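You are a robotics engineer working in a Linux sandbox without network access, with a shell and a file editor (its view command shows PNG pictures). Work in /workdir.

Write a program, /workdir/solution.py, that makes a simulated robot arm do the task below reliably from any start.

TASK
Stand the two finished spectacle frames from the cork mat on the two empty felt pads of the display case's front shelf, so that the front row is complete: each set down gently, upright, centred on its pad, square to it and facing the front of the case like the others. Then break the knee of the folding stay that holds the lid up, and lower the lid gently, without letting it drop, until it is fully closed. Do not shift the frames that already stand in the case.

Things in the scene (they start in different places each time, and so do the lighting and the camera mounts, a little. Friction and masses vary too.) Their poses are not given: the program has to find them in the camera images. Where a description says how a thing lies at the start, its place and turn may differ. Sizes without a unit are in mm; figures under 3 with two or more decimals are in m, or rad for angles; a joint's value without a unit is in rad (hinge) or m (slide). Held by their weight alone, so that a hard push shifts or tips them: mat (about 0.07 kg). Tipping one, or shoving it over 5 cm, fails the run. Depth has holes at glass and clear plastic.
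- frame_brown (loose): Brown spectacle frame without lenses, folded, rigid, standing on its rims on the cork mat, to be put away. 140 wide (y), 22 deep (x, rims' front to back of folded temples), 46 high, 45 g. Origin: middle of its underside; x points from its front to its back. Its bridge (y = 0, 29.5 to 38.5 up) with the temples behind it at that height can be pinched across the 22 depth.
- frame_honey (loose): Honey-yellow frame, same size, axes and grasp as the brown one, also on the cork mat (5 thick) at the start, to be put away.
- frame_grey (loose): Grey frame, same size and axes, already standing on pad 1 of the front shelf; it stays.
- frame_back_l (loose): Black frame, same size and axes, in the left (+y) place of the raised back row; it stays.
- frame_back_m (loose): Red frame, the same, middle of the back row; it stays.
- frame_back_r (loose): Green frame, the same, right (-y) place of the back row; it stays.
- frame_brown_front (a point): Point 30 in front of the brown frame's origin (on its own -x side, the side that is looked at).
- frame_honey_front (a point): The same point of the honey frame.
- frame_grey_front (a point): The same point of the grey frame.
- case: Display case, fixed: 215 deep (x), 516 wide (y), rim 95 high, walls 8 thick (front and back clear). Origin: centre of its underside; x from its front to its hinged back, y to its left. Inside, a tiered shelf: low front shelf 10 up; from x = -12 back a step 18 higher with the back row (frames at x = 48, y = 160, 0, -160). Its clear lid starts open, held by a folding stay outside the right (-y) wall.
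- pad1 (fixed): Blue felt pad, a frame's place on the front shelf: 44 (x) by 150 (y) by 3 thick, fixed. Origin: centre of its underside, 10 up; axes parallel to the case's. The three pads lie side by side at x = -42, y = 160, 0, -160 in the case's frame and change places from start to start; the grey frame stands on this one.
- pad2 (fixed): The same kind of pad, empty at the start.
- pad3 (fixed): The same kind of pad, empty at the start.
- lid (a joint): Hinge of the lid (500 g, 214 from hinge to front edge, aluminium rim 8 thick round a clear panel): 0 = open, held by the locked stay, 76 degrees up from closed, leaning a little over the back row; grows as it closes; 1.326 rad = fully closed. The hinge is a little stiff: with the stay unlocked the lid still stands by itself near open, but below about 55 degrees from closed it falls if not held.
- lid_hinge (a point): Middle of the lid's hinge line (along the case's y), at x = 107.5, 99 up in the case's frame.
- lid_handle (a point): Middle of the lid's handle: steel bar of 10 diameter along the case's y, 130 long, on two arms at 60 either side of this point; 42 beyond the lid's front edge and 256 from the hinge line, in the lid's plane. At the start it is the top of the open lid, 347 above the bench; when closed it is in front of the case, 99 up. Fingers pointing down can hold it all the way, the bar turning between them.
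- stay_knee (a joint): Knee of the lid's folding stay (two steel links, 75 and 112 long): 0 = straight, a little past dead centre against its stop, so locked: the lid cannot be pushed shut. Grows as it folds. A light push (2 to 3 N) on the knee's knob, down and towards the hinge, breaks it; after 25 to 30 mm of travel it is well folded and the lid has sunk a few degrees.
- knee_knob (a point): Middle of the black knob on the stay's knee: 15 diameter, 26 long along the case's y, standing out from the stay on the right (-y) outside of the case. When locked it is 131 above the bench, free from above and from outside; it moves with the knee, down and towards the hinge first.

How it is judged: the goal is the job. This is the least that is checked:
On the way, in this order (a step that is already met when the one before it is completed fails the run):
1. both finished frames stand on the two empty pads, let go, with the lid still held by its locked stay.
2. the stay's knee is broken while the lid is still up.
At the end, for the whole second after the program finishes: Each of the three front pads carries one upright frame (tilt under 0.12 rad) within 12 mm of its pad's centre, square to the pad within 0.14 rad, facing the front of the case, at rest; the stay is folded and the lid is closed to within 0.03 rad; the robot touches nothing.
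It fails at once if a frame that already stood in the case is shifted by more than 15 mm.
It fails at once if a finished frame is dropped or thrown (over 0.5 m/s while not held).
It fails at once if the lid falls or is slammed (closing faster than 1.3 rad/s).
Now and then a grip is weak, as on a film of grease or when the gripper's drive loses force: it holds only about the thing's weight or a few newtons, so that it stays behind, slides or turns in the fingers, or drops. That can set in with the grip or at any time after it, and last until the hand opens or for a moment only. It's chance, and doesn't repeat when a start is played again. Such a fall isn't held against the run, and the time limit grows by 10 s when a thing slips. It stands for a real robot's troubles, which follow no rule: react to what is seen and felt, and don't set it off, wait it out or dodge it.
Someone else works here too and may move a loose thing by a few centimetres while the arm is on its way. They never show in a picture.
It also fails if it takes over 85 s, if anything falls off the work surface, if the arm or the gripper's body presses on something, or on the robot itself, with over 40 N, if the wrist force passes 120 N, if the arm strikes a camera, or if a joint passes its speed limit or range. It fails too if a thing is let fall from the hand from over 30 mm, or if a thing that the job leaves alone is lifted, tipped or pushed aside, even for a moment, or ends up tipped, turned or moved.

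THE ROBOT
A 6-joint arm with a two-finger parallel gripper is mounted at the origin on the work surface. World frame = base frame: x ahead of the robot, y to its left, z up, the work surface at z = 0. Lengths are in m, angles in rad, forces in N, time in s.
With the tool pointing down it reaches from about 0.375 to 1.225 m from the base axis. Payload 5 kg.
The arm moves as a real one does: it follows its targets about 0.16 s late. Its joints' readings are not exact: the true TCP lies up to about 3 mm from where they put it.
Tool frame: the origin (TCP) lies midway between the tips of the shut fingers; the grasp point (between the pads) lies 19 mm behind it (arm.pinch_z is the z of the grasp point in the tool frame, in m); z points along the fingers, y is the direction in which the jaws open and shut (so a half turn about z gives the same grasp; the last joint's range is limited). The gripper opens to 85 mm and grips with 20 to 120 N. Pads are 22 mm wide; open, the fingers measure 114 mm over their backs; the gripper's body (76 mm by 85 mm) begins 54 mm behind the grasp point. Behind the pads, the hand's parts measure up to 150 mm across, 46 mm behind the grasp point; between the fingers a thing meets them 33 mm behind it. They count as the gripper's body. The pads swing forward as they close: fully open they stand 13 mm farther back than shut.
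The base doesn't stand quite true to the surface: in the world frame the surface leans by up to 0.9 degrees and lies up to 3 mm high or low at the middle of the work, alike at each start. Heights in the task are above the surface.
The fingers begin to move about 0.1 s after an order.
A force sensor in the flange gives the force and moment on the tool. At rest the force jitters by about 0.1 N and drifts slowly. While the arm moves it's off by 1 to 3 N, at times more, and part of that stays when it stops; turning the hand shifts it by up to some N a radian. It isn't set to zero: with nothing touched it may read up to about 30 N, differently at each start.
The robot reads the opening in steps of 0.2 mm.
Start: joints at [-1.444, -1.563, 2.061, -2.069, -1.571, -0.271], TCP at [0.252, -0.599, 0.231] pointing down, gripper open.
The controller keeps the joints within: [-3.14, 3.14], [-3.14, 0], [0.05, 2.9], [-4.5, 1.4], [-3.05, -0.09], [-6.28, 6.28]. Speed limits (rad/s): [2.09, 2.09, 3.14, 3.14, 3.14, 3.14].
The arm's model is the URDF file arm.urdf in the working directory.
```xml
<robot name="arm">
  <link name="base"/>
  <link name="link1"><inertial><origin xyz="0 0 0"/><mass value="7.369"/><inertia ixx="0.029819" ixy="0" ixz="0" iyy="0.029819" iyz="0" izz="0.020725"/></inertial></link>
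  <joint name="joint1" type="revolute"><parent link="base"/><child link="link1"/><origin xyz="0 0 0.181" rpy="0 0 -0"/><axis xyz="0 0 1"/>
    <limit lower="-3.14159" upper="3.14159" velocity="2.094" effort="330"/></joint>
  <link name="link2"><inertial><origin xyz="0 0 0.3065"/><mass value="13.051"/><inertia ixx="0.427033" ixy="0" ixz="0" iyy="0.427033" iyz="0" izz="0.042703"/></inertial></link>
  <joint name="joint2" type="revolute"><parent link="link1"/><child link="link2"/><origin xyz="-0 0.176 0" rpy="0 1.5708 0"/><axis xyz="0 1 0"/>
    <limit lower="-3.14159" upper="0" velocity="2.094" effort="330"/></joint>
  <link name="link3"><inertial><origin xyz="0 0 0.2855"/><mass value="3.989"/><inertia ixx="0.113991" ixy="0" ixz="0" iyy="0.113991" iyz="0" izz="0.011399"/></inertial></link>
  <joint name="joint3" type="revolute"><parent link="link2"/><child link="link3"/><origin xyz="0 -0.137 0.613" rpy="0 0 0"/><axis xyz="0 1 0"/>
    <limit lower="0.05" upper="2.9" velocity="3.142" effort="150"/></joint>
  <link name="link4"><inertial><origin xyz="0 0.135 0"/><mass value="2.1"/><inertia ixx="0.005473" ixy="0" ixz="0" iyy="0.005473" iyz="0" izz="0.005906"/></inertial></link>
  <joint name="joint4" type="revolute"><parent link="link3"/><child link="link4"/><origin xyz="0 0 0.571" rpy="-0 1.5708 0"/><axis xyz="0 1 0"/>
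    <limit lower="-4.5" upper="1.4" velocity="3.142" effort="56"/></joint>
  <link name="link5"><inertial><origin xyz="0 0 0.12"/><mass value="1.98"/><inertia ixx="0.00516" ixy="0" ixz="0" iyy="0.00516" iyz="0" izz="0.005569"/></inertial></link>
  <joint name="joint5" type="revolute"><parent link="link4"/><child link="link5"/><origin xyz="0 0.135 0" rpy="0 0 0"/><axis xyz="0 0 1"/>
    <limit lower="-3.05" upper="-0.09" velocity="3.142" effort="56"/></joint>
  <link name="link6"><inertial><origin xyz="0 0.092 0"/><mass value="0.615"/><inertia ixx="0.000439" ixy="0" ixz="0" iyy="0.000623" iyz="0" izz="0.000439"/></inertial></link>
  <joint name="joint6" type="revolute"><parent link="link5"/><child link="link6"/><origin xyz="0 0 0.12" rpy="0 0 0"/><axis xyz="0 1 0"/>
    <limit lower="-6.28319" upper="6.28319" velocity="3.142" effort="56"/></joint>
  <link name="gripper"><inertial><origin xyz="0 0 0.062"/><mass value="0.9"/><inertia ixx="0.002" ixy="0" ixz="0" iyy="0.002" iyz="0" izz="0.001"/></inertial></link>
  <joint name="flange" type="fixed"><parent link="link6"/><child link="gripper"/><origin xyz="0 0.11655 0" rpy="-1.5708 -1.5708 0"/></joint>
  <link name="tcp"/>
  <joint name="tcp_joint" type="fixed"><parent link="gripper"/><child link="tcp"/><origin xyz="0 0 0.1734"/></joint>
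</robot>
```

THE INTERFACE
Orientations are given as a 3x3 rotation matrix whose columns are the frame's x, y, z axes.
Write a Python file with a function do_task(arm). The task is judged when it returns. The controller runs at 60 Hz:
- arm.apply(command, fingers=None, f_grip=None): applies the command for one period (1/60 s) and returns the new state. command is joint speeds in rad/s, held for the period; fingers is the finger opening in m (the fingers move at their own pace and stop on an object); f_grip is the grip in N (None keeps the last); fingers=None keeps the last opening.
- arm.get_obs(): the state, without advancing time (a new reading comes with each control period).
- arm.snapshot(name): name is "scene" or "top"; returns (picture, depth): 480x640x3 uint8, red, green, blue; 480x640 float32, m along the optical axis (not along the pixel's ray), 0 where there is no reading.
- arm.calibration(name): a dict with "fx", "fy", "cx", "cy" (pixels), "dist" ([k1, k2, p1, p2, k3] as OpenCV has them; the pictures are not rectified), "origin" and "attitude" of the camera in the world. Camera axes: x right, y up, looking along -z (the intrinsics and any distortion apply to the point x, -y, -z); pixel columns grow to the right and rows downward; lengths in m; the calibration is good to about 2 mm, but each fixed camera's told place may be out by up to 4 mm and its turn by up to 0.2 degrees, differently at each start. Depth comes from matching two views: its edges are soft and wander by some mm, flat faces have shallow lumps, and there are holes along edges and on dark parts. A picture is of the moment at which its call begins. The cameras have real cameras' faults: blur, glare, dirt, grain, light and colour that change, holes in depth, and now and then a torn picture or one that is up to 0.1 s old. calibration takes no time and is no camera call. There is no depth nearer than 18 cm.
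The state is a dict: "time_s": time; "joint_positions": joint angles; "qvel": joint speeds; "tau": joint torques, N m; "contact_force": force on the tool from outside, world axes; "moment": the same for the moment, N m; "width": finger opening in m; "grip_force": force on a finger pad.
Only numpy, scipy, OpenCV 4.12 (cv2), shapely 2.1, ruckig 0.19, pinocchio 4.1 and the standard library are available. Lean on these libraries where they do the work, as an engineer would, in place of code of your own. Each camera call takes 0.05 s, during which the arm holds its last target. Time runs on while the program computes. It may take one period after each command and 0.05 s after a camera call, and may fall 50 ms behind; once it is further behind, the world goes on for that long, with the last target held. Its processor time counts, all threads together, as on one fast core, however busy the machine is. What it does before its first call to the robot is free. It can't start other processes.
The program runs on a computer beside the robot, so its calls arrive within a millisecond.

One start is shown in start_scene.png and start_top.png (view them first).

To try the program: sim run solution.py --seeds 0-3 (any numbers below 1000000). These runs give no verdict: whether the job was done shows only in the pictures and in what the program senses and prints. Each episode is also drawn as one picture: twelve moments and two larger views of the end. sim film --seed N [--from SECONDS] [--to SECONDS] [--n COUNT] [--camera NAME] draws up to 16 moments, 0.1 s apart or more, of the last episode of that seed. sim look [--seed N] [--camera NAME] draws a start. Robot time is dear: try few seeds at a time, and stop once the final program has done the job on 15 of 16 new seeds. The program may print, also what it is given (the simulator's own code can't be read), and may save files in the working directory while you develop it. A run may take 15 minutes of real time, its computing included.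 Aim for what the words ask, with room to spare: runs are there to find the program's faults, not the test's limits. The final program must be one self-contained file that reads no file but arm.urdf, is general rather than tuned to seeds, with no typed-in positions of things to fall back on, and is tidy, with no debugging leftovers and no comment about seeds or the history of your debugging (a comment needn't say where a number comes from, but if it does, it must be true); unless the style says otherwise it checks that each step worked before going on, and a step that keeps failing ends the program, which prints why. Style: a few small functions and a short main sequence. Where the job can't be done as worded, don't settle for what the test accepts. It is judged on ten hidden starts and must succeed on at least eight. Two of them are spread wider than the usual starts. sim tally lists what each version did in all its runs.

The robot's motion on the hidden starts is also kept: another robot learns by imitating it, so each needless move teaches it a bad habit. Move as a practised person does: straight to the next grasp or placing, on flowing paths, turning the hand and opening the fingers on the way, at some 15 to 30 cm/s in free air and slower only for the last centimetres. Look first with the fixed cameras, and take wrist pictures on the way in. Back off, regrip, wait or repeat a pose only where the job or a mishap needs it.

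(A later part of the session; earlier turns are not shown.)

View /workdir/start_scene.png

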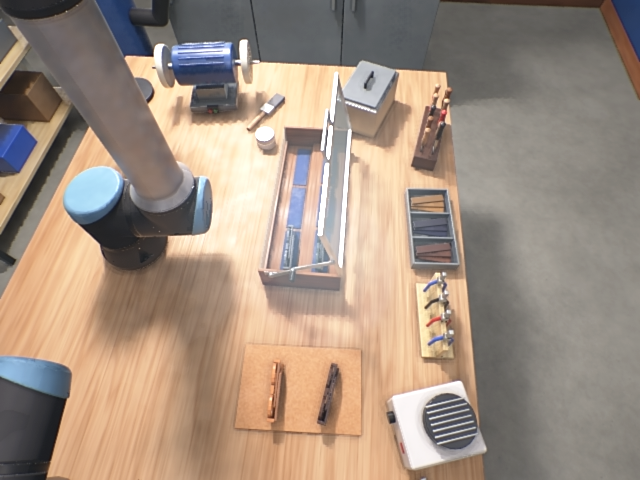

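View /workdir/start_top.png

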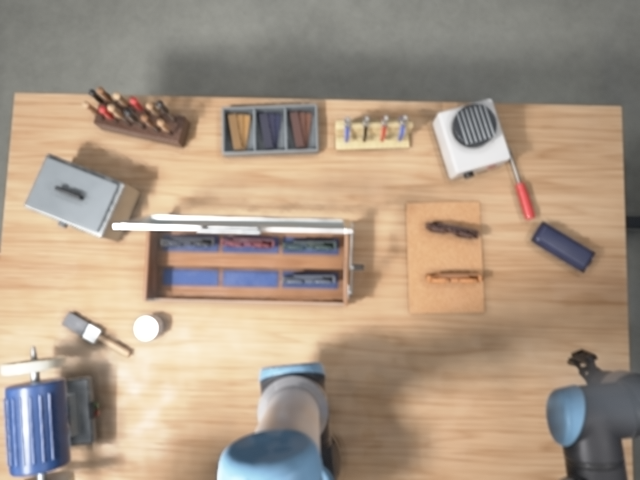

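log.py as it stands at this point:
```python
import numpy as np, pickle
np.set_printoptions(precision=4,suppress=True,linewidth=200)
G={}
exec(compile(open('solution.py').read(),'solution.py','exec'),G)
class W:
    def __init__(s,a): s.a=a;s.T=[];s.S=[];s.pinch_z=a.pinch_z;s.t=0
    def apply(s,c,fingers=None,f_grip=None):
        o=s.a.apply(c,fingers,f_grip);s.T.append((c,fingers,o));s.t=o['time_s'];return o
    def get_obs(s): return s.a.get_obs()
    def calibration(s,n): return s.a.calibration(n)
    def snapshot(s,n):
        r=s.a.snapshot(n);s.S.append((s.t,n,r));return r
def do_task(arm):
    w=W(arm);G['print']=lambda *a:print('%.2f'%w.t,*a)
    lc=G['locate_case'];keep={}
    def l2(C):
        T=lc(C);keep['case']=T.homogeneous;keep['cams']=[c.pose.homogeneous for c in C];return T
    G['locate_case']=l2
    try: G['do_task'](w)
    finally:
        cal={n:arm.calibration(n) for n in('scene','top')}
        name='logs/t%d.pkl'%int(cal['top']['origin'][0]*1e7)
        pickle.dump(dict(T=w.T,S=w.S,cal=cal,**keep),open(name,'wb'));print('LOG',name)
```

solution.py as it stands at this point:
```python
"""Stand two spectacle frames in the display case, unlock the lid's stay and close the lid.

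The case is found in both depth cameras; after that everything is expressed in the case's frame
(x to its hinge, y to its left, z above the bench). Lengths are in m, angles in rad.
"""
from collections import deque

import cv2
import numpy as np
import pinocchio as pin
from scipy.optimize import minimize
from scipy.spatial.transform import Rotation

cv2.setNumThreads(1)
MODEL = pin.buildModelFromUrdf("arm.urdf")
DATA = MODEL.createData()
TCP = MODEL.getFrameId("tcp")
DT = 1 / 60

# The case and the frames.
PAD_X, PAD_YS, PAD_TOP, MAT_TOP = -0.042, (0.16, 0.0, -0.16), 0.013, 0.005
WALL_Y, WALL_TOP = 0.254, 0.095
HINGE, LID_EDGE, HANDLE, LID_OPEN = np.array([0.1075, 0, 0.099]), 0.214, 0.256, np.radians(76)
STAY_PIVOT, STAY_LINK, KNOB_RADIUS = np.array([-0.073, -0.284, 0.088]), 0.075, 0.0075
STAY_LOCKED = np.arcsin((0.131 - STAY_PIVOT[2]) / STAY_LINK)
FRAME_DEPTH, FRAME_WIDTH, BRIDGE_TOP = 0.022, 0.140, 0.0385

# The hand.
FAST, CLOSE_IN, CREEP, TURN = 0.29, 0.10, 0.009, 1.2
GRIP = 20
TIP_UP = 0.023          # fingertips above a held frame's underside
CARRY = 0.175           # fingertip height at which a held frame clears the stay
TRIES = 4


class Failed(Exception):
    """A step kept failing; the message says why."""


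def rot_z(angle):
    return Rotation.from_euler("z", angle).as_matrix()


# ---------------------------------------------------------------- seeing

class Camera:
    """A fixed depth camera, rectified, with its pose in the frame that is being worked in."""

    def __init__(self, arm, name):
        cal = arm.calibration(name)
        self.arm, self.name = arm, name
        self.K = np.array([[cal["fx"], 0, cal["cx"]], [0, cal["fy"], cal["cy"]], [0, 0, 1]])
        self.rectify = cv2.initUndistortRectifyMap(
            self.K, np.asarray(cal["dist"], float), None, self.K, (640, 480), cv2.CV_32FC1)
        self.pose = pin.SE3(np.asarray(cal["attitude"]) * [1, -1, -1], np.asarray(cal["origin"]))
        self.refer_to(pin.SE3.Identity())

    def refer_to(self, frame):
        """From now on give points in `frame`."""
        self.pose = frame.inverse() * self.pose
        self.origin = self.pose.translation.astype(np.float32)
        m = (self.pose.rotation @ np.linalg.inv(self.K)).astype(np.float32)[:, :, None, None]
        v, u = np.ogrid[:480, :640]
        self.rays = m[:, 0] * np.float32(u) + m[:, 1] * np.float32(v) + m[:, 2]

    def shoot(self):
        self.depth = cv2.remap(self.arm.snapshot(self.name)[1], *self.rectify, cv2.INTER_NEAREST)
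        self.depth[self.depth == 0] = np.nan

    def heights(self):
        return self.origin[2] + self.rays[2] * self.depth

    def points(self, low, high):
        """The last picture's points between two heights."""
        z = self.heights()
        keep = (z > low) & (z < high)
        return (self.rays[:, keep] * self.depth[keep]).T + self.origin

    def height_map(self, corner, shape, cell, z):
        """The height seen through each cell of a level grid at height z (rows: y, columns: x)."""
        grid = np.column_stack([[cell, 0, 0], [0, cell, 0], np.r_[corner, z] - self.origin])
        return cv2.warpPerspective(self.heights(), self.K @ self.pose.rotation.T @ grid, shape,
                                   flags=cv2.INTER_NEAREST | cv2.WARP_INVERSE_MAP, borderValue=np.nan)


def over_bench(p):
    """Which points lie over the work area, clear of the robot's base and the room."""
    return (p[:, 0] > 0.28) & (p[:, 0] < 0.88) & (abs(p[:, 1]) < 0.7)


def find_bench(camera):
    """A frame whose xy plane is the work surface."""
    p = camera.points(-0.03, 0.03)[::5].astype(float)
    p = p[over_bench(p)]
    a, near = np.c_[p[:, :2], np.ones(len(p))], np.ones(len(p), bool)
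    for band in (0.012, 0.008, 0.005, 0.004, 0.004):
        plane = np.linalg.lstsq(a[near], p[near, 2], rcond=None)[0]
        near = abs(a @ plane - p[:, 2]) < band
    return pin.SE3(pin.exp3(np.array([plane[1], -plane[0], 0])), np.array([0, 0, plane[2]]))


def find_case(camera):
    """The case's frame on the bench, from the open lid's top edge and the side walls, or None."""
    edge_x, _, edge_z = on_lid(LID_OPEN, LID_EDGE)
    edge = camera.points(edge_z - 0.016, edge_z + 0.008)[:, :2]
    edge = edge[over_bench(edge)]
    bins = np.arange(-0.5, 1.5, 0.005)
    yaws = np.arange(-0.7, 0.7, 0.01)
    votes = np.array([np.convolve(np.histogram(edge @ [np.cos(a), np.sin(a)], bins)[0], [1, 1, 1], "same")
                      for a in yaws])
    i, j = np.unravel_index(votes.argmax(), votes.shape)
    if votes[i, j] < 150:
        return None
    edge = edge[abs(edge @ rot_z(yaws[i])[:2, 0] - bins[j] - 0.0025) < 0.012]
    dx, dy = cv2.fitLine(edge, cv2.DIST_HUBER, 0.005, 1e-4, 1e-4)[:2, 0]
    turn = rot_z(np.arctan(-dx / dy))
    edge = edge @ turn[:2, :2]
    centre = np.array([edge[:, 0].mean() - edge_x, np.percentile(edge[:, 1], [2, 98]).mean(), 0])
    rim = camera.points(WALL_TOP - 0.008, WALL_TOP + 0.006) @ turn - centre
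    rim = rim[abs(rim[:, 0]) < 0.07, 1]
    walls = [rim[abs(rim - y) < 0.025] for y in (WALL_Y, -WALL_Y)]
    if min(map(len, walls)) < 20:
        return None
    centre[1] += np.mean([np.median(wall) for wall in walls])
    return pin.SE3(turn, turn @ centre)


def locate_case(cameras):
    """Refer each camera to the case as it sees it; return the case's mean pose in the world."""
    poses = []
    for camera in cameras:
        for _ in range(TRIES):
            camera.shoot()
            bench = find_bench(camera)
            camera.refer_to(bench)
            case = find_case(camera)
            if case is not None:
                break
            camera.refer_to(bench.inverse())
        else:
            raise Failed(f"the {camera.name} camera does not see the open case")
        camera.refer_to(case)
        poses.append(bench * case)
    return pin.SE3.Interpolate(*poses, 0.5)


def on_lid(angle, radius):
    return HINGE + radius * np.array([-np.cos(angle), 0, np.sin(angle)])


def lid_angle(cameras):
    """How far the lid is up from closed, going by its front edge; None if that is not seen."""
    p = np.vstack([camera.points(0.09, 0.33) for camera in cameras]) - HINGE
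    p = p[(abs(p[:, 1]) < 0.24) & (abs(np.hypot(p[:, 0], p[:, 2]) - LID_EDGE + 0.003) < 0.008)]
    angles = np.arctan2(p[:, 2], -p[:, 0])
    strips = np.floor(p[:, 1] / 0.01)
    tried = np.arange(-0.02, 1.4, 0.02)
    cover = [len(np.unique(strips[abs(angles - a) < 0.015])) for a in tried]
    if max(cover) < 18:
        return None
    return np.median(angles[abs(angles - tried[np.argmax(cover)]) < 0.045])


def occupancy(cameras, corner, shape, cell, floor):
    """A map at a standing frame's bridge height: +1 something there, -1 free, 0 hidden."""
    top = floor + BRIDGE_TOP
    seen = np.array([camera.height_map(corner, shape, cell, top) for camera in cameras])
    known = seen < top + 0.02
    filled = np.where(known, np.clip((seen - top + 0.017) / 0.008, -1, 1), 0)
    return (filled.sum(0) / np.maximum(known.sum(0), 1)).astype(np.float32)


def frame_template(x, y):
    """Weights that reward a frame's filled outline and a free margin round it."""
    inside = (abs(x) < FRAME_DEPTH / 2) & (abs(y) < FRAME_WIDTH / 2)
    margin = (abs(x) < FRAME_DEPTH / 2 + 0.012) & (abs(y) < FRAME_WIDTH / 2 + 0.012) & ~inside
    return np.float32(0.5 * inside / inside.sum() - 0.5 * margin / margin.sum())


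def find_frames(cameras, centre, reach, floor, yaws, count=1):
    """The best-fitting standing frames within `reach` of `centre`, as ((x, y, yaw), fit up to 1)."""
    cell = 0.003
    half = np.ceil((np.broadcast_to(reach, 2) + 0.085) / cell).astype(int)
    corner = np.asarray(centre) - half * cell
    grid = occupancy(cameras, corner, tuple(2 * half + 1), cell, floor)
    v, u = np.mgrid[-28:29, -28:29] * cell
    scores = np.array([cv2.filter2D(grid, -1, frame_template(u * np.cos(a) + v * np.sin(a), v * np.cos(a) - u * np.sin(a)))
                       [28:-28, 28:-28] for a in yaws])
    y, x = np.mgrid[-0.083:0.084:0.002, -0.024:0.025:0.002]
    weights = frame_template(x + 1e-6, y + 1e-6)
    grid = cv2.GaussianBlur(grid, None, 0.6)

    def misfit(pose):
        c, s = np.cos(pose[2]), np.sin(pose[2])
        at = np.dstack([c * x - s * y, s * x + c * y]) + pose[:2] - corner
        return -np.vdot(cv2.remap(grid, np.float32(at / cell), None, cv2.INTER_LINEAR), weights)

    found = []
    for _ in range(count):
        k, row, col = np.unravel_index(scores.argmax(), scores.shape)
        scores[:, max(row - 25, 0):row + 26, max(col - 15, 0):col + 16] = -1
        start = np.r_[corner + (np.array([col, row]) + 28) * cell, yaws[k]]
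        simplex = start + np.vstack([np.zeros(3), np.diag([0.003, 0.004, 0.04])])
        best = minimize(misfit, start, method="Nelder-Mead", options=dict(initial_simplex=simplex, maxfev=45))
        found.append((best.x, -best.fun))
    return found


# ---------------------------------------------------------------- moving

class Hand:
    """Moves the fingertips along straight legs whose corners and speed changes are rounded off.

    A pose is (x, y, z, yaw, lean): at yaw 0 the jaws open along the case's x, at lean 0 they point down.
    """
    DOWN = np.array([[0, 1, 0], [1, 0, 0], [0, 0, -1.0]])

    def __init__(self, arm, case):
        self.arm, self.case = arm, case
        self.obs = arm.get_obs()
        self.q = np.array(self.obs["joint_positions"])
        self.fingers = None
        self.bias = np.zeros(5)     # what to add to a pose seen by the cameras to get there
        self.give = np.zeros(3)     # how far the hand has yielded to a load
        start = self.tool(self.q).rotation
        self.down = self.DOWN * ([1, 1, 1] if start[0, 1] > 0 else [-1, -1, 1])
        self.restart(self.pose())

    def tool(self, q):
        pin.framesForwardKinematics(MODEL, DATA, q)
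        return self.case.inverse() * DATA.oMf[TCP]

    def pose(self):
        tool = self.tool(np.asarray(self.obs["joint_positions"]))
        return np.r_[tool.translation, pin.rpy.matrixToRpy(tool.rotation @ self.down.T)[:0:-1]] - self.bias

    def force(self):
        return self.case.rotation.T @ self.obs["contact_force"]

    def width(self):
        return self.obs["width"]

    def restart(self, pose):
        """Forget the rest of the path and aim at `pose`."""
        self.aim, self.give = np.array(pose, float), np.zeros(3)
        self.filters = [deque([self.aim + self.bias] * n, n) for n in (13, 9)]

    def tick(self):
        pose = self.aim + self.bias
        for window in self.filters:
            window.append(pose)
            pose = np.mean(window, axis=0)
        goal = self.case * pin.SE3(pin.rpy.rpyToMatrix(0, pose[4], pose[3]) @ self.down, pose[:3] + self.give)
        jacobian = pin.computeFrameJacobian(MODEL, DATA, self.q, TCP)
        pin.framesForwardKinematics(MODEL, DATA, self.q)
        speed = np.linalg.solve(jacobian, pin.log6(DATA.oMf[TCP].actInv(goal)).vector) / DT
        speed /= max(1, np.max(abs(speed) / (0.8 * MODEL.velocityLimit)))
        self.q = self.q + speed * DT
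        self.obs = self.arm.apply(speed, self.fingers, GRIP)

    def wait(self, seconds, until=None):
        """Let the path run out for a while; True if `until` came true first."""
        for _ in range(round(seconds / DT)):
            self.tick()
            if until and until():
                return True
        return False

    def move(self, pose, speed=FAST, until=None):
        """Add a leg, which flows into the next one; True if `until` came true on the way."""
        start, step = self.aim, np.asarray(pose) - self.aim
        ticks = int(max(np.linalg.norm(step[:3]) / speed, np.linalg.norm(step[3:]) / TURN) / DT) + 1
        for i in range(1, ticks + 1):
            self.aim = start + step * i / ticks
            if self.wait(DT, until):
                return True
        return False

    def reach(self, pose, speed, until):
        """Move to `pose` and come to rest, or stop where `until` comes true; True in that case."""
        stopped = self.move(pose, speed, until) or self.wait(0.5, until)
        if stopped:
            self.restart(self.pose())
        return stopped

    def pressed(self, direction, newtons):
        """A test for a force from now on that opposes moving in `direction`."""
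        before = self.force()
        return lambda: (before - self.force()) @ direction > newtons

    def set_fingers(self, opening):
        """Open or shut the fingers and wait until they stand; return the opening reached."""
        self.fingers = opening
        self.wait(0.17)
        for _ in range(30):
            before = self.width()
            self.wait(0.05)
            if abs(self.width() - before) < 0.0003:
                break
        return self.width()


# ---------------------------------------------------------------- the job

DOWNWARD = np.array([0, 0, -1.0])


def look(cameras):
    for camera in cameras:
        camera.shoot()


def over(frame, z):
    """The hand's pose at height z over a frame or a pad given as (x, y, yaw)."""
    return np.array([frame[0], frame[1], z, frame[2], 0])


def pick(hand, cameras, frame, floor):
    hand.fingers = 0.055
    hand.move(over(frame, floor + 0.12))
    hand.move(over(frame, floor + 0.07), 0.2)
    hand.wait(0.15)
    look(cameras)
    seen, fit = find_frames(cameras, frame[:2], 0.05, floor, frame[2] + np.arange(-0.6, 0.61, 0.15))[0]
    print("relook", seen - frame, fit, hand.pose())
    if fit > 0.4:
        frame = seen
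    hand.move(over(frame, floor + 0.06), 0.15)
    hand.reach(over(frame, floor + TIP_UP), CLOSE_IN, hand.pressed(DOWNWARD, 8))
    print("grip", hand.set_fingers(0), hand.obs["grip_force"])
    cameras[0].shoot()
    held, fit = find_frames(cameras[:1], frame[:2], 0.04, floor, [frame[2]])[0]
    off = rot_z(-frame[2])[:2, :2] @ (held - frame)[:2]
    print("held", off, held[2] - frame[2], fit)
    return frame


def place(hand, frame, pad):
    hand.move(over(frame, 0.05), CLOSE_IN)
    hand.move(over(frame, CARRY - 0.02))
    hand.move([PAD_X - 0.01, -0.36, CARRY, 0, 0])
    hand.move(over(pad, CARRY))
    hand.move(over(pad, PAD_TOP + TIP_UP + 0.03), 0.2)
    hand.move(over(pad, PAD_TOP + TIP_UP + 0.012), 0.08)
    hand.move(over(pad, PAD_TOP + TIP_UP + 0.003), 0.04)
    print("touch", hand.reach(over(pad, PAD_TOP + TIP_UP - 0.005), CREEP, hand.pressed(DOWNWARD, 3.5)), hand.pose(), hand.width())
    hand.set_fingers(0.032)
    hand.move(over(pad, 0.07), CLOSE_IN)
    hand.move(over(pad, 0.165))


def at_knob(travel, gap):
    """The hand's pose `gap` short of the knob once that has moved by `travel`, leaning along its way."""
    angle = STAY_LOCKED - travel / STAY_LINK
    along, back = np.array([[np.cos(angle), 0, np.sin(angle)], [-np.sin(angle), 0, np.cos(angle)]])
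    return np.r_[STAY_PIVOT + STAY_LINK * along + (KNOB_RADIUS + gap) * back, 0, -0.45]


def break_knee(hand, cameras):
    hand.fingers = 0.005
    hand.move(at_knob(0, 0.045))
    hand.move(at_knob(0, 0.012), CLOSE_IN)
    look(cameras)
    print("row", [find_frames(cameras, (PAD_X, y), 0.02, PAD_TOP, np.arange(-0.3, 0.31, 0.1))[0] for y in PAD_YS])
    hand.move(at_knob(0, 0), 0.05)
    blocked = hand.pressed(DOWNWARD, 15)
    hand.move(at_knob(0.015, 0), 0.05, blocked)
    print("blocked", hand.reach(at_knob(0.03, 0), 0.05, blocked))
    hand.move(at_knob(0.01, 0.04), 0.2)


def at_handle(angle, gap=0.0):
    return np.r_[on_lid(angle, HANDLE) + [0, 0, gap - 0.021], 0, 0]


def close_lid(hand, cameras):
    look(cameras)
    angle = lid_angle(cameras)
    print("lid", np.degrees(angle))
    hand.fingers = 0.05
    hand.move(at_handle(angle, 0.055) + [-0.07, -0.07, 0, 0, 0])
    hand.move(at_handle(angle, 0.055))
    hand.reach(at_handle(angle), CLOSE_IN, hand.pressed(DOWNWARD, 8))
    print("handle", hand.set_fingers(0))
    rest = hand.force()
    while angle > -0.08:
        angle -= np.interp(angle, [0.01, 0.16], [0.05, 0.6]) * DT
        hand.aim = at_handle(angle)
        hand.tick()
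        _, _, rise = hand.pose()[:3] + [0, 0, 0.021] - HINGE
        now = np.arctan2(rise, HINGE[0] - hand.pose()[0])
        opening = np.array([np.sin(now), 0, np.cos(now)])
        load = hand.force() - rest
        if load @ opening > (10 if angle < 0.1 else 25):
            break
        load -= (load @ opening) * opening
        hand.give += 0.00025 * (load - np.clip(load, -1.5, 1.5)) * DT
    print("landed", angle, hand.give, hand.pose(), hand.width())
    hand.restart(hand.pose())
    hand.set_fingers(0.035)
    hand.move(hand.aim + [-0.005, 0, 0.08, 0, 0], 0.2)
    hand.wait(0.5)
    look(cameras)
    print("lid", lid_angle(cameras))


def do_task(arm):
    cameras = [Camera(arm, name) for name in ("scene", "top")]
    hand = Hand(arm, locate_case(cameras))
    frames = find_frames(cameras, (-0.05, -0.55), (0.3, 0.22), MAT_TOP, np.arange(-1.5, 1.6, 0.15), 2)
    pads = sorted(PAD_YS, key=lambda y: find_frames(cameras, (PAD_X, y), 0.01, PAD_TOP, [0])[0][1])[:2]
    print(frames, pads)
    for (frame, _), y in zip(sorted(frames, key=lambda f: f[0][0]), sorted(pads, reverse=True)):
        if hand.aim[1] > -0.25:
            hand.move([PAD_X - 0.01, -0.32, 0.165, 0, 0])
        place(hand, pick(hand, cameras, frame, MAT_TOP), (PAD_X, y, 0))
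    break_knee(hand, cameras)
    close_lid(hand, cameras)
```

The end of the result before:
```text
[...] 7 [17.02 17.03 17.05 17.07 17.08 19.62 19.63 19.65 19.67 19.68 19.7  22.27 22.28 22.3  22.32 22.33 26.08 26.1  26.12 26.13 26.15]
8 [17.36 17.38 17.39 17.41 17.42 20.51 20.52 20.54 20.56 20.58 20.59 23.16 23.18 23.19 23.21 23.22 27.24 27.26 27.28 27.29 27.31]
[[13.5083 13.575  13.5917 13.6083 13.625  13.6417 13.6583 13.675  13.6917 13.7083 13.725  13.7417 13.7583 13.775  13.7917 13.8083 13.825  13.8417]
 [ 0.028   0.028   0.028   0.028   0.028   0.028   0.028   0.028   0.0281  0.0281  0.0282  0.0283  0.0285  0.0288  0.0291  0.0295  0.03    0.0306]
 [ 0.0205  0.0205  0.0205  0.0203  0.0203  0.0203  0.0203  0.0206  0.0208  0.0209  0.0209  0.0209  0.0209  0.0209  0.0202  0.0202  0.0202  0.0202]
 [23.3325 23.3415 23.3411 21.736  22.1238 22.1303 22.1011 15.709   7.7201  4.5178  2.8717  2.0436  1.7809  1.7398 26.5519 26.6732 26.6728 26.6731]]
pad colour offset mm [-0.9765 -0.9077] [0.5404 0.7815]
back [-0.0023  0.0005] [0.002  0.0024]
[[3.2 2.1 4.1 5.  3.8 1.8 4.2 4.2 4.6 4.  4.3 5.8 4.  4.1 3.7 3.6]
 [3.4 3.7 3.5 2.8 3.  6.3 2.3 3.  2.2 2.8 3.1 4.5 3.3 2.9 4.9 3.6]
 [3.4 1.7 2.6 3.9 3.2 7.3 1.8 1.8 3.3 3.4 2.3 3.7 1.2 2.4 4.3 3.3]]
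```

```bash
cd /workdir; cp solution.py v1.py; cat > solution.py <<'E'
"""Stand two spectacle frames in the display case, unlock the lid's stay and close the lid.

The case is found in both depth cameras; after that everything is expressed in the case's frame
(x to its hinge, y to its left, z above the bench). A spectacle frame or a pad is (x, y, yaw).
Lengths are in m, angles in rad, forces in N.
"""
from collections import deque

import cv2
import numpy as np
import pinocchio as pin
from scipy.optimize import minimize

cv2.setNumThreads(1)
MODEL = pin.buildModelFromUrdf("arm.urdf")
DATA = MODEL.createData()
TCP = MODEL.getFrameId("tcp")
DT = 1 / 60

# The shapes of the case, its lid and stay, and the frames.
PAD_X, PAD_YS, PAD_TOP, MAT_TOP = -0.042, (0.16, 0.0, -0.16), 0.013, 0.005
WALL_Y, WALL_TOP = 0.254, 0.095
HINGE, LID_EDGE, LID_OPEN = np.array([0.1075, 0, 0.099]), 0.214, np.radians(76)
HANDLE, BAR_RADIUS = 0.256, 0.005
STAY_PIVOT, STAY_LINK = np.array([-0.073, -0.285, 0.088]), 0.075    # in the plane of the knob
KNOB_RADIUS, STAY_LOCKED = 0.0075, np.arcsin((0.131 - STAY_PIVOT[2]) / STAY_LINK)
FRAME_DEPTH, FRAME_WIDTH, BRIDGE_TOP = 0.022, 0.140, 0.0385

# How the hand works.
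FAST, CLOSE_IN, CREEP, TURN = 0.29, 0.10, 0.008, 1.2    # m/s, and rad/s for turning
GRIP = 20
EMPTY = 0.003       # fingers closer than this hold nothing
TIP_UP = 0.023      # fingertips above a held frame's underside: the hand stays clear of the front wall
BAR_IN = 0.020      # the handle's bar above the fingertips
CARRY = 0.17        # fingertip height at which a held frame clears the stay
GATE = np.array([PAD_X - 0.01, -0.37, CARRY, 0, 0])     # the way between mat and case, clear of the lid
TRIES = 4


class Failed(Exception):
    """A step cannot be done; the message says why."""


def rot_z(angle):
    return pin.rpy.rpyToMatrix(0, 0, float(angle))


def on_lid(angle, radius):
    """The point `radius` from the hinge with the lid `angle` up from closed."""
    return HINGE + radius * np.array([-np.cos(angle), 0, np.sin(angle)])


# ---------------------------------------------------------------- seeing

class Camera:
    """A fixed depth camera, rectified, with its pose in the frame that is being worked in."""

    def __init__(self, arm, name):
        cal = arm.calibration(name)
        self.arm, self.name, self.depth = arm, name, None
        self.K = np.array([[cal["fx"], 0, cal["cx"]], [0, cal["fy"], cal["cy"]], [0, 0, 1]])
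        self.rectify = cv2.initUndistortRectifyMap(
            self.K, np.asarray(cal["dist"], float), None, self.K, (640, 480), cv2.CV_32FC1)
        self.in_world = pin.SE3(np.asarray(cal["attitude"]) * [1, -1, -1], np.asarray(cal["origin"]))

    def refer_to(self, frame):
        """From now on give points in `frame`, itself a pose in the world."""
        pose = frame.inverse() * self.in_world
        self.origin = np.float32(pose.translation)
        self.project = self.K @ pose.rotation.T
        m = np.float32(np.linalg.inv(self.project))[:, :, None, None]
        v, u = np.ogrid[:480, :640]
        self.rays = m[:, 0] * np.float32(u) + m[:, 1] * np.float32(v) + m[:, 2]

    def shoot(self):
        self.depth = cv2.remap(self.arm.snapshot(self.name)[1], *self.rectify, cv2.INTER_NEAREST)
        self.depth[self.depth == 0] = np.nan

    def heights(self):
        return self.origin[2] + self.rays[2] * self.depth

    def points(self, low, high):
        """The last picture's points between two heights."""
        z = self.heights()
        keep = (z > low) & (z < high)
        return (self.rays[:, keep] * self.depth[keep]).T + self.origin

    def height_map(self, corner, shape, cell, z):
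        """The height seen through each cell of a level grid at height z (rows: y, columns: x)."""
        grid = np.column_stack([[cell, 0, 0], [0, cell, 0], np.r_[corner, z] - self.origin])
        return cv2.warpPerspective(self.heights(), self.project @ grid, shape,
                                   flags=cv2.INTER_NEAREST | cv2.WARP_INVERSE_MAP, borderValue=np.nan)


def look(cameras):
    for camera in cameras:
        camera.shoot()


def over_bench(points):
    """Those of the points that lie over the work area, clear of the robot's base and the room."""
    return points[(points[:, 0] > 0.28) & (points[:, 0] < 0.88) & (abs(points[:, 1]) < 0.7)]


def find_bench(camera):
    """A frame in the world whose xy plane is the work surface."""
    camera.refer_to(pin.SE3.Identity())
    p = over_bench(camera.points(-0.03, 0.03)[::5]).astype(float)
    a, near = np.c_[p[:, :2], np.ones(len(p))], np.ones(len(p), bool)
    for band in (0.012, 0.008, 0.005, 0.004, 0.004):
        plane = np.linalg.lstsq(a[near], p[near, 2], rcond=None)[0]
        near = abs(a @ plane - p[:, 2]) < band
    return pin.SE3(pin.exp3(np.array([plane[1], -plane[0], 0])), np.array([0, 0, plane[2]]))


def find_case(camera):
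    """The case's pose in the world, from the open lid's top edge and the side walls; None if unseen."""
    bench = find_bench(camera)
    camera.refer_to(bench)
    edge_x, _, edge_z = on_lid(LID_OPEN, LID_EDGE) + [0.001, 0, 0]
    edge = over_bench(camera.points(edge_z - 0.016, edge_z + 0.008))[:, :2]
    yaws, bins = np.arange(-0.7, 0.7, 0.01), np.arange(-0.5, 1.5, 0.005)
    votes = np.array([np.convolve(np.histogram(edge @ rot_z(a)[:2, 0], bins)[0], [1, 1, 1], "same")
                      for a in yaws])
    i, j = np.unravel_index(votes.argmax(), votes.shape)
    if votes[i, j] < 150:
        return None
    edge = edge[abs(edge @ rot_z(yaws[i])[:2, 0] - bins[j:j + 2].mean()) < 0.012]
    dx, dy = cv2.fitLine(edge, cv2.DIST_HUBER, 0.005, 1e-4, 1e-4)[:2, 0]
    turn = rot_z(np.arctan(-dx / dy))
    edge = edge @ turn[:2, :2]
    centre = np.array([edge[:, 0].mean() - edge_x, np.percentile(edge[:, 1], [2, 98]).mean(), 0])
    rim = camera.points(WALL_TOP - 0.008, WALL_TOP + 0.006) @ turn - centre
    walls = [rim[(abs(rim[:, 0]) < 0.07) & (abs(rim[:, 1] - y) < 0.035), 1] for y in (WALL_Y, -WALL_Y)]
    if min(map(len, walls)) < 20:
        return None
    centre[1] += np.mean([np.median(wall) for wall in walls])
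    return bench * pin.SE3(turn, turn @ centre)


def locate_case(cameras):
    """Refer each camera to the case as it sees it; return the case's mean pose in the world."""
    for _ in range(TRIES):
        look(cameras)
        poses = [find_case(camera) for camera in cameras]
        if all(pose is not None for pose in poses) and pin.log6(poses[0].actInv(poses[1])).isZero(0.02):
            for camera, pose in zip(cameras, poses):
                camera.refer_to(pose)
            return pin.SE3.Interpolate(*poses, 0.5)
    raise Failed("the two cameras do not agree on where the open case is")


def lid_angle(cameras):
    """Look how far the lid is up from closed, going by its front edge."""
    for _ in range(TRIES):
        look(cameras)
        p = np.vstack([camera.points(0.09, 0.33) for camera in cameras]) - HINGE
        p = p[(abs(p[:, 1]) < 0.24) & (abs(np.hypot(p[:, 0], p[:, 2]) - LID_EDGE + 0.003) < 0.008)]
        angles, strips = np.arctan2(p[:, 2], -p[:, 0]), np.floor(p[:, 1] / 0.01)
        tried = np.arange(-0.02, 1.4, 0.02)
        cover = [len(np.unique(strips[abs(angles - a) < 0.015])) for a in tried]
        if max(cover) >= 18:
            return np.median(angles[abs(angles - tried[np.argmax(cover)]) < 0.045])
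    raise Failed("the lid's front edge is not to be seen")


def occupancy(cameras, corner, shape, cell, floor):
    """A map at a standing frame's bridge height: +1 something there, -1 free, 0 hidden."""
    top = floor + BRIDGE_TOP
    seen = np.array([camera.height_map(corner, shape, cell, top) for camera in cameras])
    known = seen < top + 0.02
    filled = np.where(known, np.clip((seen - top + 0.017) / 0.008, -1, 1), 0)
    return np.float32(filled.sum(0) / np.maximum(known.sum(0), 1))


def frame_template(x, y):
    """Weights, at points in a frame's own axes, that reward a filled outline with a free margin."""
    beyond = np.maximum(abs(x) - FRAME_DEPTH / 2, abs(y) - FRAME_WIDTH / 2)
    inside, margin = beyond < 0, (beyond >= 0) & (beyond < 0.012)
    return np.float32(inside / inside.sum() - margin / margin.sum()) / 2


def refine_frame(grid, corner, cell, frame):
    """Fit the template to the map near `frame`; return the pose and the fit (0.7 in full view)."""
    y, x = np.mgrid[-0.083:0.084:0.002, -0.024:0.025:0.002] + 1e-6
    local, weights = np.dstack([x, y]), frame_template(x, y)

    def misfit(pose):
        at = np.float32((local @ rot_z(pose[2])[:2, :2].T + pose[:2] - corner) / cell)
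        return -np.vdot(cv2.remap(grid, at, None, cv2.INTER_LINEAR), weights)

    step = np.array([0.003, 0.004, 0.04])
    best = minimize(misfit, frame, method="Nelder-Mead", bounds=np.c_[frame - 3 * step, frame + 3 * step],
                    options=dict(initial_simplex=np.vstack([frame, frame + np.diag(step)]), maxfev=45))
    return best.x, -best.fun


def find_frames(cameras, around, reach, floor, min_fit, count=1):
    """Up to `count` standing frames within `reach` of the pose `around`, the best fitting first."""
    cell, k = 0.003, 28
    half = np.ceil(np.array(reach[:2]) / cell).astype(int) + k
    corner = around[:2] - half * cell
    grid = occupancy(cameras, corner, tuple(2 * half + 1), cell, floor)
    yaws = around[2] + np.linspace(-reach[2], reach[2], 2 * round(reach[2] / 0.15) + 1)
    offsets = np.dstack(np.mgrid[-k:k + 1, -k:k + 1][::-1]) * cell
    templates = [frame_template(*np.moveaxis(offsets @ rot_z(a)[:2, :2], 2, 0)) for a in yaws]
    scores = np.array([cv2.matchTemplate(grid, template, cv2.TM_CCORR) for template in templates])
    grid, frames = cv2.GaussianBlur(grid, None, 0.6), []
    for _ in range(count):
        i, row, col = np.unravel_index(scores.argmax(), scores.shape)
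        scores[:, max(row - 20, 0):row + 21, max(col - 15, 0):col + 16] = -1
        rough = np.r_[corner + (np.array([col, row]) + k) * cell, yaws[i]]
        frame, fit = refine_frame(grid, corner, cell, rough)
        if fit > min_fit:
            frames.append(frame)
    return frames


def with_facing(cameras, frame):
    """The frame, turned half round if its rims, which stand higher than its temples, are behind."""
    floor = floor_under(frame)
    p = np.vstack([camera.points(floor + 0.025, floor + 0.06) for camera in cameras])
    x, y, z = ((p - [*frame[:2], 0]) @ rot_z(frame[2])).T
    front, back = (z[(abs(x - side) < 0.007) & (abs(abs(y) - 0.035) < 0.017)] for side in (-0.007, 0.007))
    if min(len(front), len(back)) > 20 and np.percentile(back, 80) > np.percentile(front, 80) + 0.0015:
        return frame - [0, 0, np.copysign(np.pi, frame[2])]
    return frame


def in_case(place):
    return place[1] > -WALL_Y


def floor_under(frame):
    return PAD_TOP if in_case(frame) else MAT_TOP


def differs(frame, place, distance, turn):
    return np.linalg.norm((frame - place)[:2]) > distance or abs(frame[2] - place[2]) > turn


def frame_on(cameras, pad):
    """The frame that stands on or near a pad, or None."""
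    return next(iter(find_frames(cameras, pad, (0.03, 0.04, 0.3), PAD_TOP, 0.45)), None)


def loose_frames(cameras, count):
    """The frames that stand on the bench to the right of the case, nearest the robot first."""
    for _ in range(TRIES):
        frames = find_frames(cameras, np.array([-0.05, -0.58, 0]), (0.33, 0.26, 1.5), MAT_TOP, 0.54, count)
        if len(frames) == count:
            return sorted((with_facing(cameras, frame) for frame in frames), key=lambda frame: frame[0])
        look(cameras)
    raise Failed(f"{count} empty pad(s) but {len(frames)} frame(s) standing; one may have fallen over")


def look_again(cameras, frame):
    """Look at a frame under the hand: `frame` itself if it is still there, its new pose, or None."""
    look(cameras)
    reach = (0.01, 0.01, 0.15) if in_case(frame) else (0.055, 0.055, 0.6)
    for seen in find_frames(cameras, frame, reach, floor_under(frame), 0.22):
        return seen if differs(seen, frame, 0.007, 0.2) else frame
    return None


# ---------------------------------------------------------------- moving

class Hand:
    """Moves the fingertips along straight legs whose corners and speed changes are rounded off.

    A pose is (x, y, z, yaw, lean): at yaw 0 the jaws open along x, at lean 0 the fingers point down.
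    """

    def __init__(self, arm, case):
        self.arm, self.case, self.obs = arm, case, arm.get_obs()
        self.q = np.array(self.obs["joint_positions"])
        side = np.sign(self.tool(self.q).rotation[0, 1])
        self.down = np.array([[0, side, 0], [side, 0, 0], [0, 0, -1]])
        self.fingers = None
        self.weak_for = 0.0         # seconds for which shut fingers have had little force
        self.bias = np.zeros(5)     # what to add to a pose seen by the cameras to get there
        self.aim = np.zeros(5)
        self.stop()

    def tool(self, q):
        pin.framesForwardKinematics(MODEL, DATA, np.asarray(q))
        return self.case.actInv(DATA.oMf[TCP])

    def pose(self):
        tool = self.tool(self.obs["joint_positions"])
        _, lean, yaw = pin.rpy.matrixToRpy(tool.rotation @ self.down.T)
        return np.r_[tool.translation, np.unwrap([self.aim[3], yaw])[1], lean] - self.bias

    def force(self):
        return self.case.rotation.T @ self.obs["contact_force"]

    def width(self):
        return self.obs["width"]

    def stop(self):
        """Drop the rest of the path and stay here."""
        self.aim = self.pose()
        self.give = np.zeros(3)     # how far the hand has yielded to a load
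        self.windows = [deque([self.aim + self.bias] * n, n) for n in (13, 9)]

    def tick(self):
        pose = self.aim + self.bias
        for window in self.windows:
            window.append(pose)
            pose = np.mean(window, axis=0)
        goal = pin.SE3(pin.rpy.rpyToMatrix(0, pose[4], pose[3]) @ self.down, pose[:3] + self.give)
        twist = pin.log6(self.tool(self.q).actInv(goal)).vector / DT
        speeds = np.linalg.solve(pin.computeFrameJacobian(MODEL, DATA, self.q, TCP), twist)
        speeds /= max(1, np.max(abs(speeds) / (0.8 * MODEL.velocityLimit)))
        self.q = self.q + speeds * DT
        self.obs = self.arm.apply(speeds, self.fingers, GRIP)
        self.weak_for = self.weak_for + DT if self.fingers == 0 and self.obs["grip_force"] < GRIP / 2 else 0

    def wait(self, seconds, until=None):
        """Let the path run out for a while; True if `until` came true first."""
        for _ in range(round(seconds / DT)):
            self.tick()
            if until and until():
                return True
        return False

    def move(self, pose, speed=FAST, until=None):
        """Add a leg, which flows into the next one; True if `until` came true on the way."""
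        start, step = self.aim, pose - self.aim
        ticks = int(max(np.linalg.norm(step[:3]) / speed, np.linalg.norm(step[3:]) / TURN) / DT) + 1
        for i in range(1, ticks + 1):
            self.aim = start + step * i / ticks
            if self.wait(DT, until):
                return True
        return False

    def press(self, legs, newtons, settle=0.45):
        """Go down along (pose, speed) legs; stop and return True if something pushes back."""
        before = self.force()[2]

        def touched():
            return self.force()[2] - before > newtons

        if any(self.move(pose, speed, touched) for pose, speed in legs) or self.wait(settle, touched):
            self.stop()
            return True
        return False

    def set_fingers(self, opening):
        """Open or shut the fingers and wait until they stand."""
        self.fingers = opening
        self.wait(0.17)
        for _ in range(30):
            before = self.width()
            self.wait(0.05)
            if abs(self.width() - before) < 0.0003:
                break

    def grip(self, thickness):
        """Shut the fingers; True if they hold something of this thickness firmly."""
        self.set_fingers(0)
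        return abs(self.width() - thickness) < 0.004 and not self.weak_for


# ---------------------------------------------------------------- the frames

def over(place, z):
    """The hand's pose at height z over a frame or a pad."""
    return np.array([place[0], place[1], z, place[2], 0])


def grasp(hand, cameras, frame):
    """Pinch a frame at its bridge, following it if it is moved; return where it stands, or None."""
    floor, opening = floor_under(frame), 0.036 if in_case(frame) else 0.055
    for _ in range(TRIES + 2):
        hand.fingers = opening
        hand.move(over(frame, floor + 0.07), 0.2)
        hand.wait(0.15)
        seen = look_again(cameras, frame)
        if seen is None:
            return None
        if seen is frame:
            blocked = hand.press([(over(frame, floor + TIP_UP), CLOSE_IN)], 8, settle=0.33)
            seen = look_again(cameras, frame)
            seen = frame if seen is None else seen      # the hand may hide it from this close
            if not blocked and seen is frame and hand.grip(FRAME_DEPTH):
                return frame
            hand.set_fingers(opening)
            hand.move(over(frame, floor + 0.08), CLOSE_IN)
        print("the frame has moved" if seen is not frame else "no good grip on the frame")
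        frame = seen
    raise Failed("could not get a grip on a frame")


def route(frame, pad):
    """The (pose, speed) legs that take a gripped frame to 3 cm over its pad."""
    legs = [(over(frame, floor_under(frame) + TIP_UP + 0.02), CLOSE_IN)]
    if not in_case(frame):
        clear = np.interp(frame[1], [-0.5, -0.4], [0.11, CARRY])     # higher when near the stay
        legs += [(over(frame, clear), FAST), (GATE, FAST), (over(pad, CARRY), FAST)]
    return legs + [(over(pad, PAD_TOP + TIP_UP + 0.03), 0.2)]


def set_down(hand, place):
    """Lower the held frame until it stands, let go and lift the fingers off it."""
    z = floor_under(place) + TIP_UP
    legs = [(over(place, z + 0.012), 0.08), (over(place, z + 0.002), 0.04)]
    if not hand.press(legs, 12, settle=0) and hand.width() > EMPTY:
        hand.press([(over(place, z - 0.006), CREEP)], 3.5)
    if hand.pose()[2] > z + 0.025 and hand.width() > EMPTY:
        raise Failed("something is in the way of the frame being set down")
    if hand.width() > EMPTY:
        hand.set_fingers(0.030)
    hand.move(over(place, z + 0.03), CLOSE_IN)


def stow(hand, cameras, frame, pad):
    """Take one frame to its pad; False if it gets lost on the way."""
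    def at_start():
        return np.linalg.norm(hand.pose()[:2] - frame[:2]) < 0.03

    def slipping():
        return hand.width() < EMPTY or (hand.weak_for > 0.2 and at_start())

    if not in_case(frame) and hand.aim[1] > GATE[1]:
        hand.move(GATE)
    hand.fingers = 0.036 if in_case(frame) else 0.055
    hand.move(over(frame, CARRY if in_case(frame) else 0.125))
    for _ in range(TRIES):
        frame = grasp(hand, cameras, frame)
        if frame is None:
            return False
        if not any(hand.move(pose, speed, slipping) for pose, speed in route(frame, pad)):
            set_down(hand, pad)
            hand.move(over(pad, CARRY))
            return True
        print("the frame slipped")
        hand.aim = hand.pose()
        if not at_start():
            return False
        if hand.width() > EMPTY:
            hand.move(over(frame, floor_under(frame) + TIP_UP + 0.03), 0.2)
            set_down(hand, frame)
    raise Failed("a frame keeps slipping out of the fingers")


def jobs_left(cameras, pads, standing):
    """(frame, pad) pairs: frames that stand askew on their pads, then loose ones for empty pads."""
    empty = [pad for pad, frame in zip(pads, standing) if frame is None]
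    askew = [(frame, pad) for pad, frame in zip(pads, standing)
             if frame is not None and differs(frame, pad, 0.009, 0.1)]
    return askew + (list(zip(loose_frames(cameras, len(empty)), empty)) if empty else [])


def fill_row(hand, cameras):
    """Fill the empty pads, and check the row from just above the knob, where all of it is in view."""
    pads = [np.array([PAD_X, y, 0]) for y in PAD_YS]
    pads = [pad for pad in pads if frame_on(cameras, pad) is None]
    if len(pads) != 2:
        raise Failed(f"{len(pads)} pads look empty instead of 2")
    jobs = jobs_left(cameras, pads, [None, None])
    for _ in range(TRIES):
        stowed = all(stow(hand, cameras, frame, pad) for frame, pad in jobs)
        if not stowed:
            hand.move(np.r_[hand.aim[:2], CARRY, 0, 0])
            if hand.aim[1] < GATE[1]:
                hand.move(GATE)
        hand.fingers = 0.005
        hand.move(at_knob(0, 0.045))
        hand.move(at_knob(0, 0.02), CLOSE_IN)
        for pause in (0, 0.5):
            hand.wait(pause)
            look(cameras)
            standing = [frame_on(cameras, pad) for pad in pads]
            if all(frame is not None and not differs(frame, pad, 0.009, 0.1) for frame, pad in zip(standing, pads)):
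                hand.bias[0] -= np.mean([frame[0] - PAD_X for frame in standing])
                return
        print("the front row is not right yet")
        jobs = jobs_left(cameras, pads, standing)
    raise Failed("the frames do not come to stand square on their pads")


# ---------------------------------------------------------------- the stay and the lid

def at_knob(travel, gap):
    """The hand's pose, leaning along the push, `gap` short of the knob once that has moved by `travel`."""
    angle = STAY_LOCKED - travel / STAY_LINK
    along, back = np.array([[np.cos(angle), 0, np.sin(angle)], [-np.sin(angle), 0, np.cos(angle)]])
    return np.r_[STAY_PIVOT + STAY_LINK * along + (KNOB_RADIUS + gap) * back, 0, -0.45]


def break_knee(hand, cameras):
    """Push the knob along its arc until the lid has sunk; return the lid's angle."""
    for travel in (0.030, 0.034, 0.038):
        hand.press([(at_knob(share * travel, 0), 0.05) for share in (0, 0.5, 1)], 15, settle=0.35)
        angle = lid_angle(cameras)
        hand.move(at_knob(0.01, 0.04), 0.2)
        if angle < LID_OPEN - 0.04:
            return angle
        print("the stay's knee has not folded")
    raise Failed("pushing the knob does not fold the stay")


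def at_handle(angle, depth=BAR_IN):
    """The hand's pose with the handle's bar `depth` above the fingertips."""
    return np.r_[on_lid(angle, HANDLE) - [0, 0, depth], 0, 0]


def lower_lid(hand, start, no_load):
    """Follow the handle's arc, yielding across it, until the lid lands or leaves the fingers."""
    angle = start
    while angle > -0.06 and hand.width() > EMPTY:
        depth = BAR_IN + BAR_RADIUS * (start - angle)   # the turning bar rolls up between the pads
        angle -= DT * np.interp(angle, [0.01, 0.14], [CREEP / HANDLE, 0.6])
        hand.aim = at_handle(angle, depth)
        hand.tick()
        x, _, z = hand.pose()[:3] + [0, 0, depth] - HINGE
        reached = np.arctan2(z, -x)
        upward = np.array([np.sin(reached), 0, np.cos(reached)])
        load = hand.force() - no_load
        if load @ upward > (6 if reached < 0.015 else 20):
            hand.stop()
            if reached > 0.12:
                raise Failed("the lid is blocked on its way down")
            return
        across = load - (load @ upward) * upward
        hand.give += 0.00025 * (across - np.clip(across, -1.5, 1.5)) * DT
    hand.aim, hand.give = hand.pose(), np.zeros(3)


def close_lid(hand, cameras, angle):
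    """Take the handle from above, lower the lid, let go and see that it is shut."""
    hand.fingers = 0.05
    hand.move(at_handle(angle, -0.035) + [-0.07, -0.07, 0, 0, 0])
    for _ in range(TRIES):
        hand.move(at_handle(angle, -0.035))
        blocked = hand.press([(at_handle(angle), CLOSE_IN)], 8)
        no_load = hand.force()
        if not blocked and hand.grip(2 * BAR_RADIUS):
            lower_lid(hand, angle, no_load)
        hand.set_fingers(0.04)
        hand.move(hand.aim + [0, 0, 0.065, 0, 0], 0.2)
        hand.wait(0.45)
        angle = lid_angle(cameras)
        if angle < 0.035:       # the cameras see the rim's top, which is 0.02 above the lid's plane
            return
        print(f"the lid is still {np.degrees(angle):.0f} degrees open")
        hand.move(np.r_[hand.aim[:2], max(hand.aim[2], at_handle(angle, -0.035)[2]), 0, 0])
    raise Failed("the lid does not close")


def do_task(arm):
    cameras = [Camera(arm, name) for name in ("scene", "top")]
    try:
        hand = Hand(arm, locate_case(cameras))
        fill_row(hand, cameras)
        angle = break_knee(hand, cameras)
        close_lid(hand, cameras, angle)
        print("done: the front row is complete and the lid is closed")
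    except Failed as reason:
        print(f"stopped: {reason}")
E
cat > log.py <<'E'
import numpy as np, pickle, os
np.set_printoptions(precision=4,suppress=True,linewidth=200)
G={}
exec(compile(open('solution.py').read(),'solution.py','exec'),G)
class W:
    hook=None
    def __init__(s,a): s.a=a;s.T=[];s.S=[];s.pinch_z=a.pinch_z;s.t=0
    def apply(s,c,fingers=None,f_grip=None):
        if W.hook: fingers=W.hook(s,fingers)
        o=s.a.apply(c,fingers,f_grip);s.T.append((c,fingers,o));s.t=o['time_s'];return o
    def get_obs(s): return s.a.get_obs()
    def calibration(s,n): return s.a.calibration(n)
    def snapshot(s,n):
        r=s.a.snapshot(n);s.S.append((s.t,n,r));return r
def do_task(arm):
    w=W(arm);P=G['print']=lambda *a:print('%.2f'%w.t,*a)
    lc=G['locate_case'];keep={}
    def l2(C):
        T=lc(C);keep['case']=T.homogeneous;return T
    G['locate_case']=l2
    rf=G['refine_frame'];last=[0]
    def r2(*a):
        r=rf(*a);last[:]=r;return r
    G['refine_frame']=r2
    def spy(n,f):
        g=G[n]
        def h(*a):
            r=g(*a);m=f(a,r)
            if m: P(n,*m)
            return r
        G[n]=h
    spy('look_again',lambda a,r:(last[0]-a[1],round(last[1],2)))
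    spy('frame_on',lambda a,r:r is not None and w.t>0 and (r-a[1],round(last[1],2)))
    spy('loose_frames',lambda a,r:r)
    spy('lid_angle',lambda a,r:(round(float(np.degrees(r)),1),))
    spy('lower_lid',lambda a,r:(a[0].pose()[:3],a[0].width()))
    try: G['do_task'](w)
    finally:
        cal={n:arm.calibration(n) for n in('scene','top')}
        weak=[round(o['time_s'],2) for i,(c,f,o) in enumerate(w.T) if f==0 and o['grip_force']<10 and all(x[1]==0 for x in w.T[i-30:i])]
        if weak: print('WEAK',weak[0],weak[-1],len(weak))
        name='logs/t%d.pkl'%int(cal['top']['origin'][0]*1e7)
        pickle.dump(dict(T=w.T,S=w.S,cal=cal,**keep),open(name,'wb'));print('LOG',name)
E
cat > t6.py <<'E'
exec(open('t1.py').read().split('for s in')[0])
for s in range(16):
  for i in range(3):
    a=A(load(s),i);C=[Camera(a,n) for n in('scene','top')];t=time.time();T=locate_case(C);F=loose_frames(C,2);t1=time.time()
    R=[frame_on(C,np.array([PAD_X,y,0])) for y in PAD_YS];t2=time.time();look_again(C,F[0]);t3=time.time()
    assert sum(r is None for r in R)==2 and all(abs(f[2])<1 for f in F)
    flips=sum(abs(np.cos(with_facing(C,f+[0,0,np.pi])[2]-f[2])-1)<.01 for f in F)
    if i==0 or flips<2: print(s,*F,flips,np.diff([t,t1,t2,t3]))
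E
python t6.py
```

```text
0 [-0.0958 -0.3916  0.7756] [ 0.0484 -0.3816 -0.2551] 2 [0.0879 0.0216 0.0124]
1 [-0.2155 -0.4772 -0.297 ] [-0.067  -0.4956 -0.017 ] 2 [0.0687 0.0213 0.013 ]
2 [-0.0657 -0.5153 -0.7804] [ 0.065  -0.5333 -0.3407] 2 [0.0654 0.0206 0.0126]
3 [-0.1627 -0.4991  0.1919] [-0.023  -0.4976 -0.2804] 2 [0.0609 0.0202 0.0122]
3 [-0.1621 -0.4981  0.1887] [-0.0227 -0.4977 -0.2854] 1 [0.0703 0.0229 0.0129]
4 [-0.146  -0.4123 -0.4414] [-0.0017 -0.4682  0.2289] 2 [0.0633 0.0202 0.0124]
5 [-0.1727 -0.4441 -0.1083] [-0.0044 -0.4457  0.376 ] 2 [0.0686 0.0226 0.0138]
6 [-0.1197 -0.463   0.4933] [ 0.0546 -0.4964 -0.2337] 2 [0.0651 0.02   0.0129]
7 [-0.1572 -0.4593 -0.2407] [-0.0457 -0.4323 -0.2377] 2 [0.0672 0.0225 0.0131]
8 [-0.1774 -0.4351 -0.601 ] [-0.0519 -0.4416 -0.3707] 2 [0.0743 0.0198 0.0127]
9 [-0.1843 -0.4435  0.5263] [-0.0507 -0.4255 -0.2394] 2 [0.0652 0.0211 0.0133]
10 [-0.0481 -0.5737 -0.0364] [ 0.0956 -0.5912  0.4279] 2 [0.0654 0.0209 0.0115]
11 [-0.0961 -0.4231 -0.1955] [ 0.0235 -0.4426  0.4821] 2 [0.0682 0.0224 0.0125]
12 [-0.0964 -0.5171 -0.024 ] [ 0.0625 -0.4985  0.4843] 2 [0.0641 0.0203 0.0132]
13 [-0.0901 -0.4099  0.4895] [ 0.0474 -0.4257  0.6915] 2 [0.0637 0.0209 0.0125]
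14 [-0.1999 -0.4092 -0.3796] [-0.033  -0.4443 -0.2848] 2 [0.0688 0.0199 0.0124]
15 [-0.1292 -0.5334 -0.1047] [ 0.0289 -0.5211 -0.4184] 2 [0.0738 0.0208 0.0124]
```

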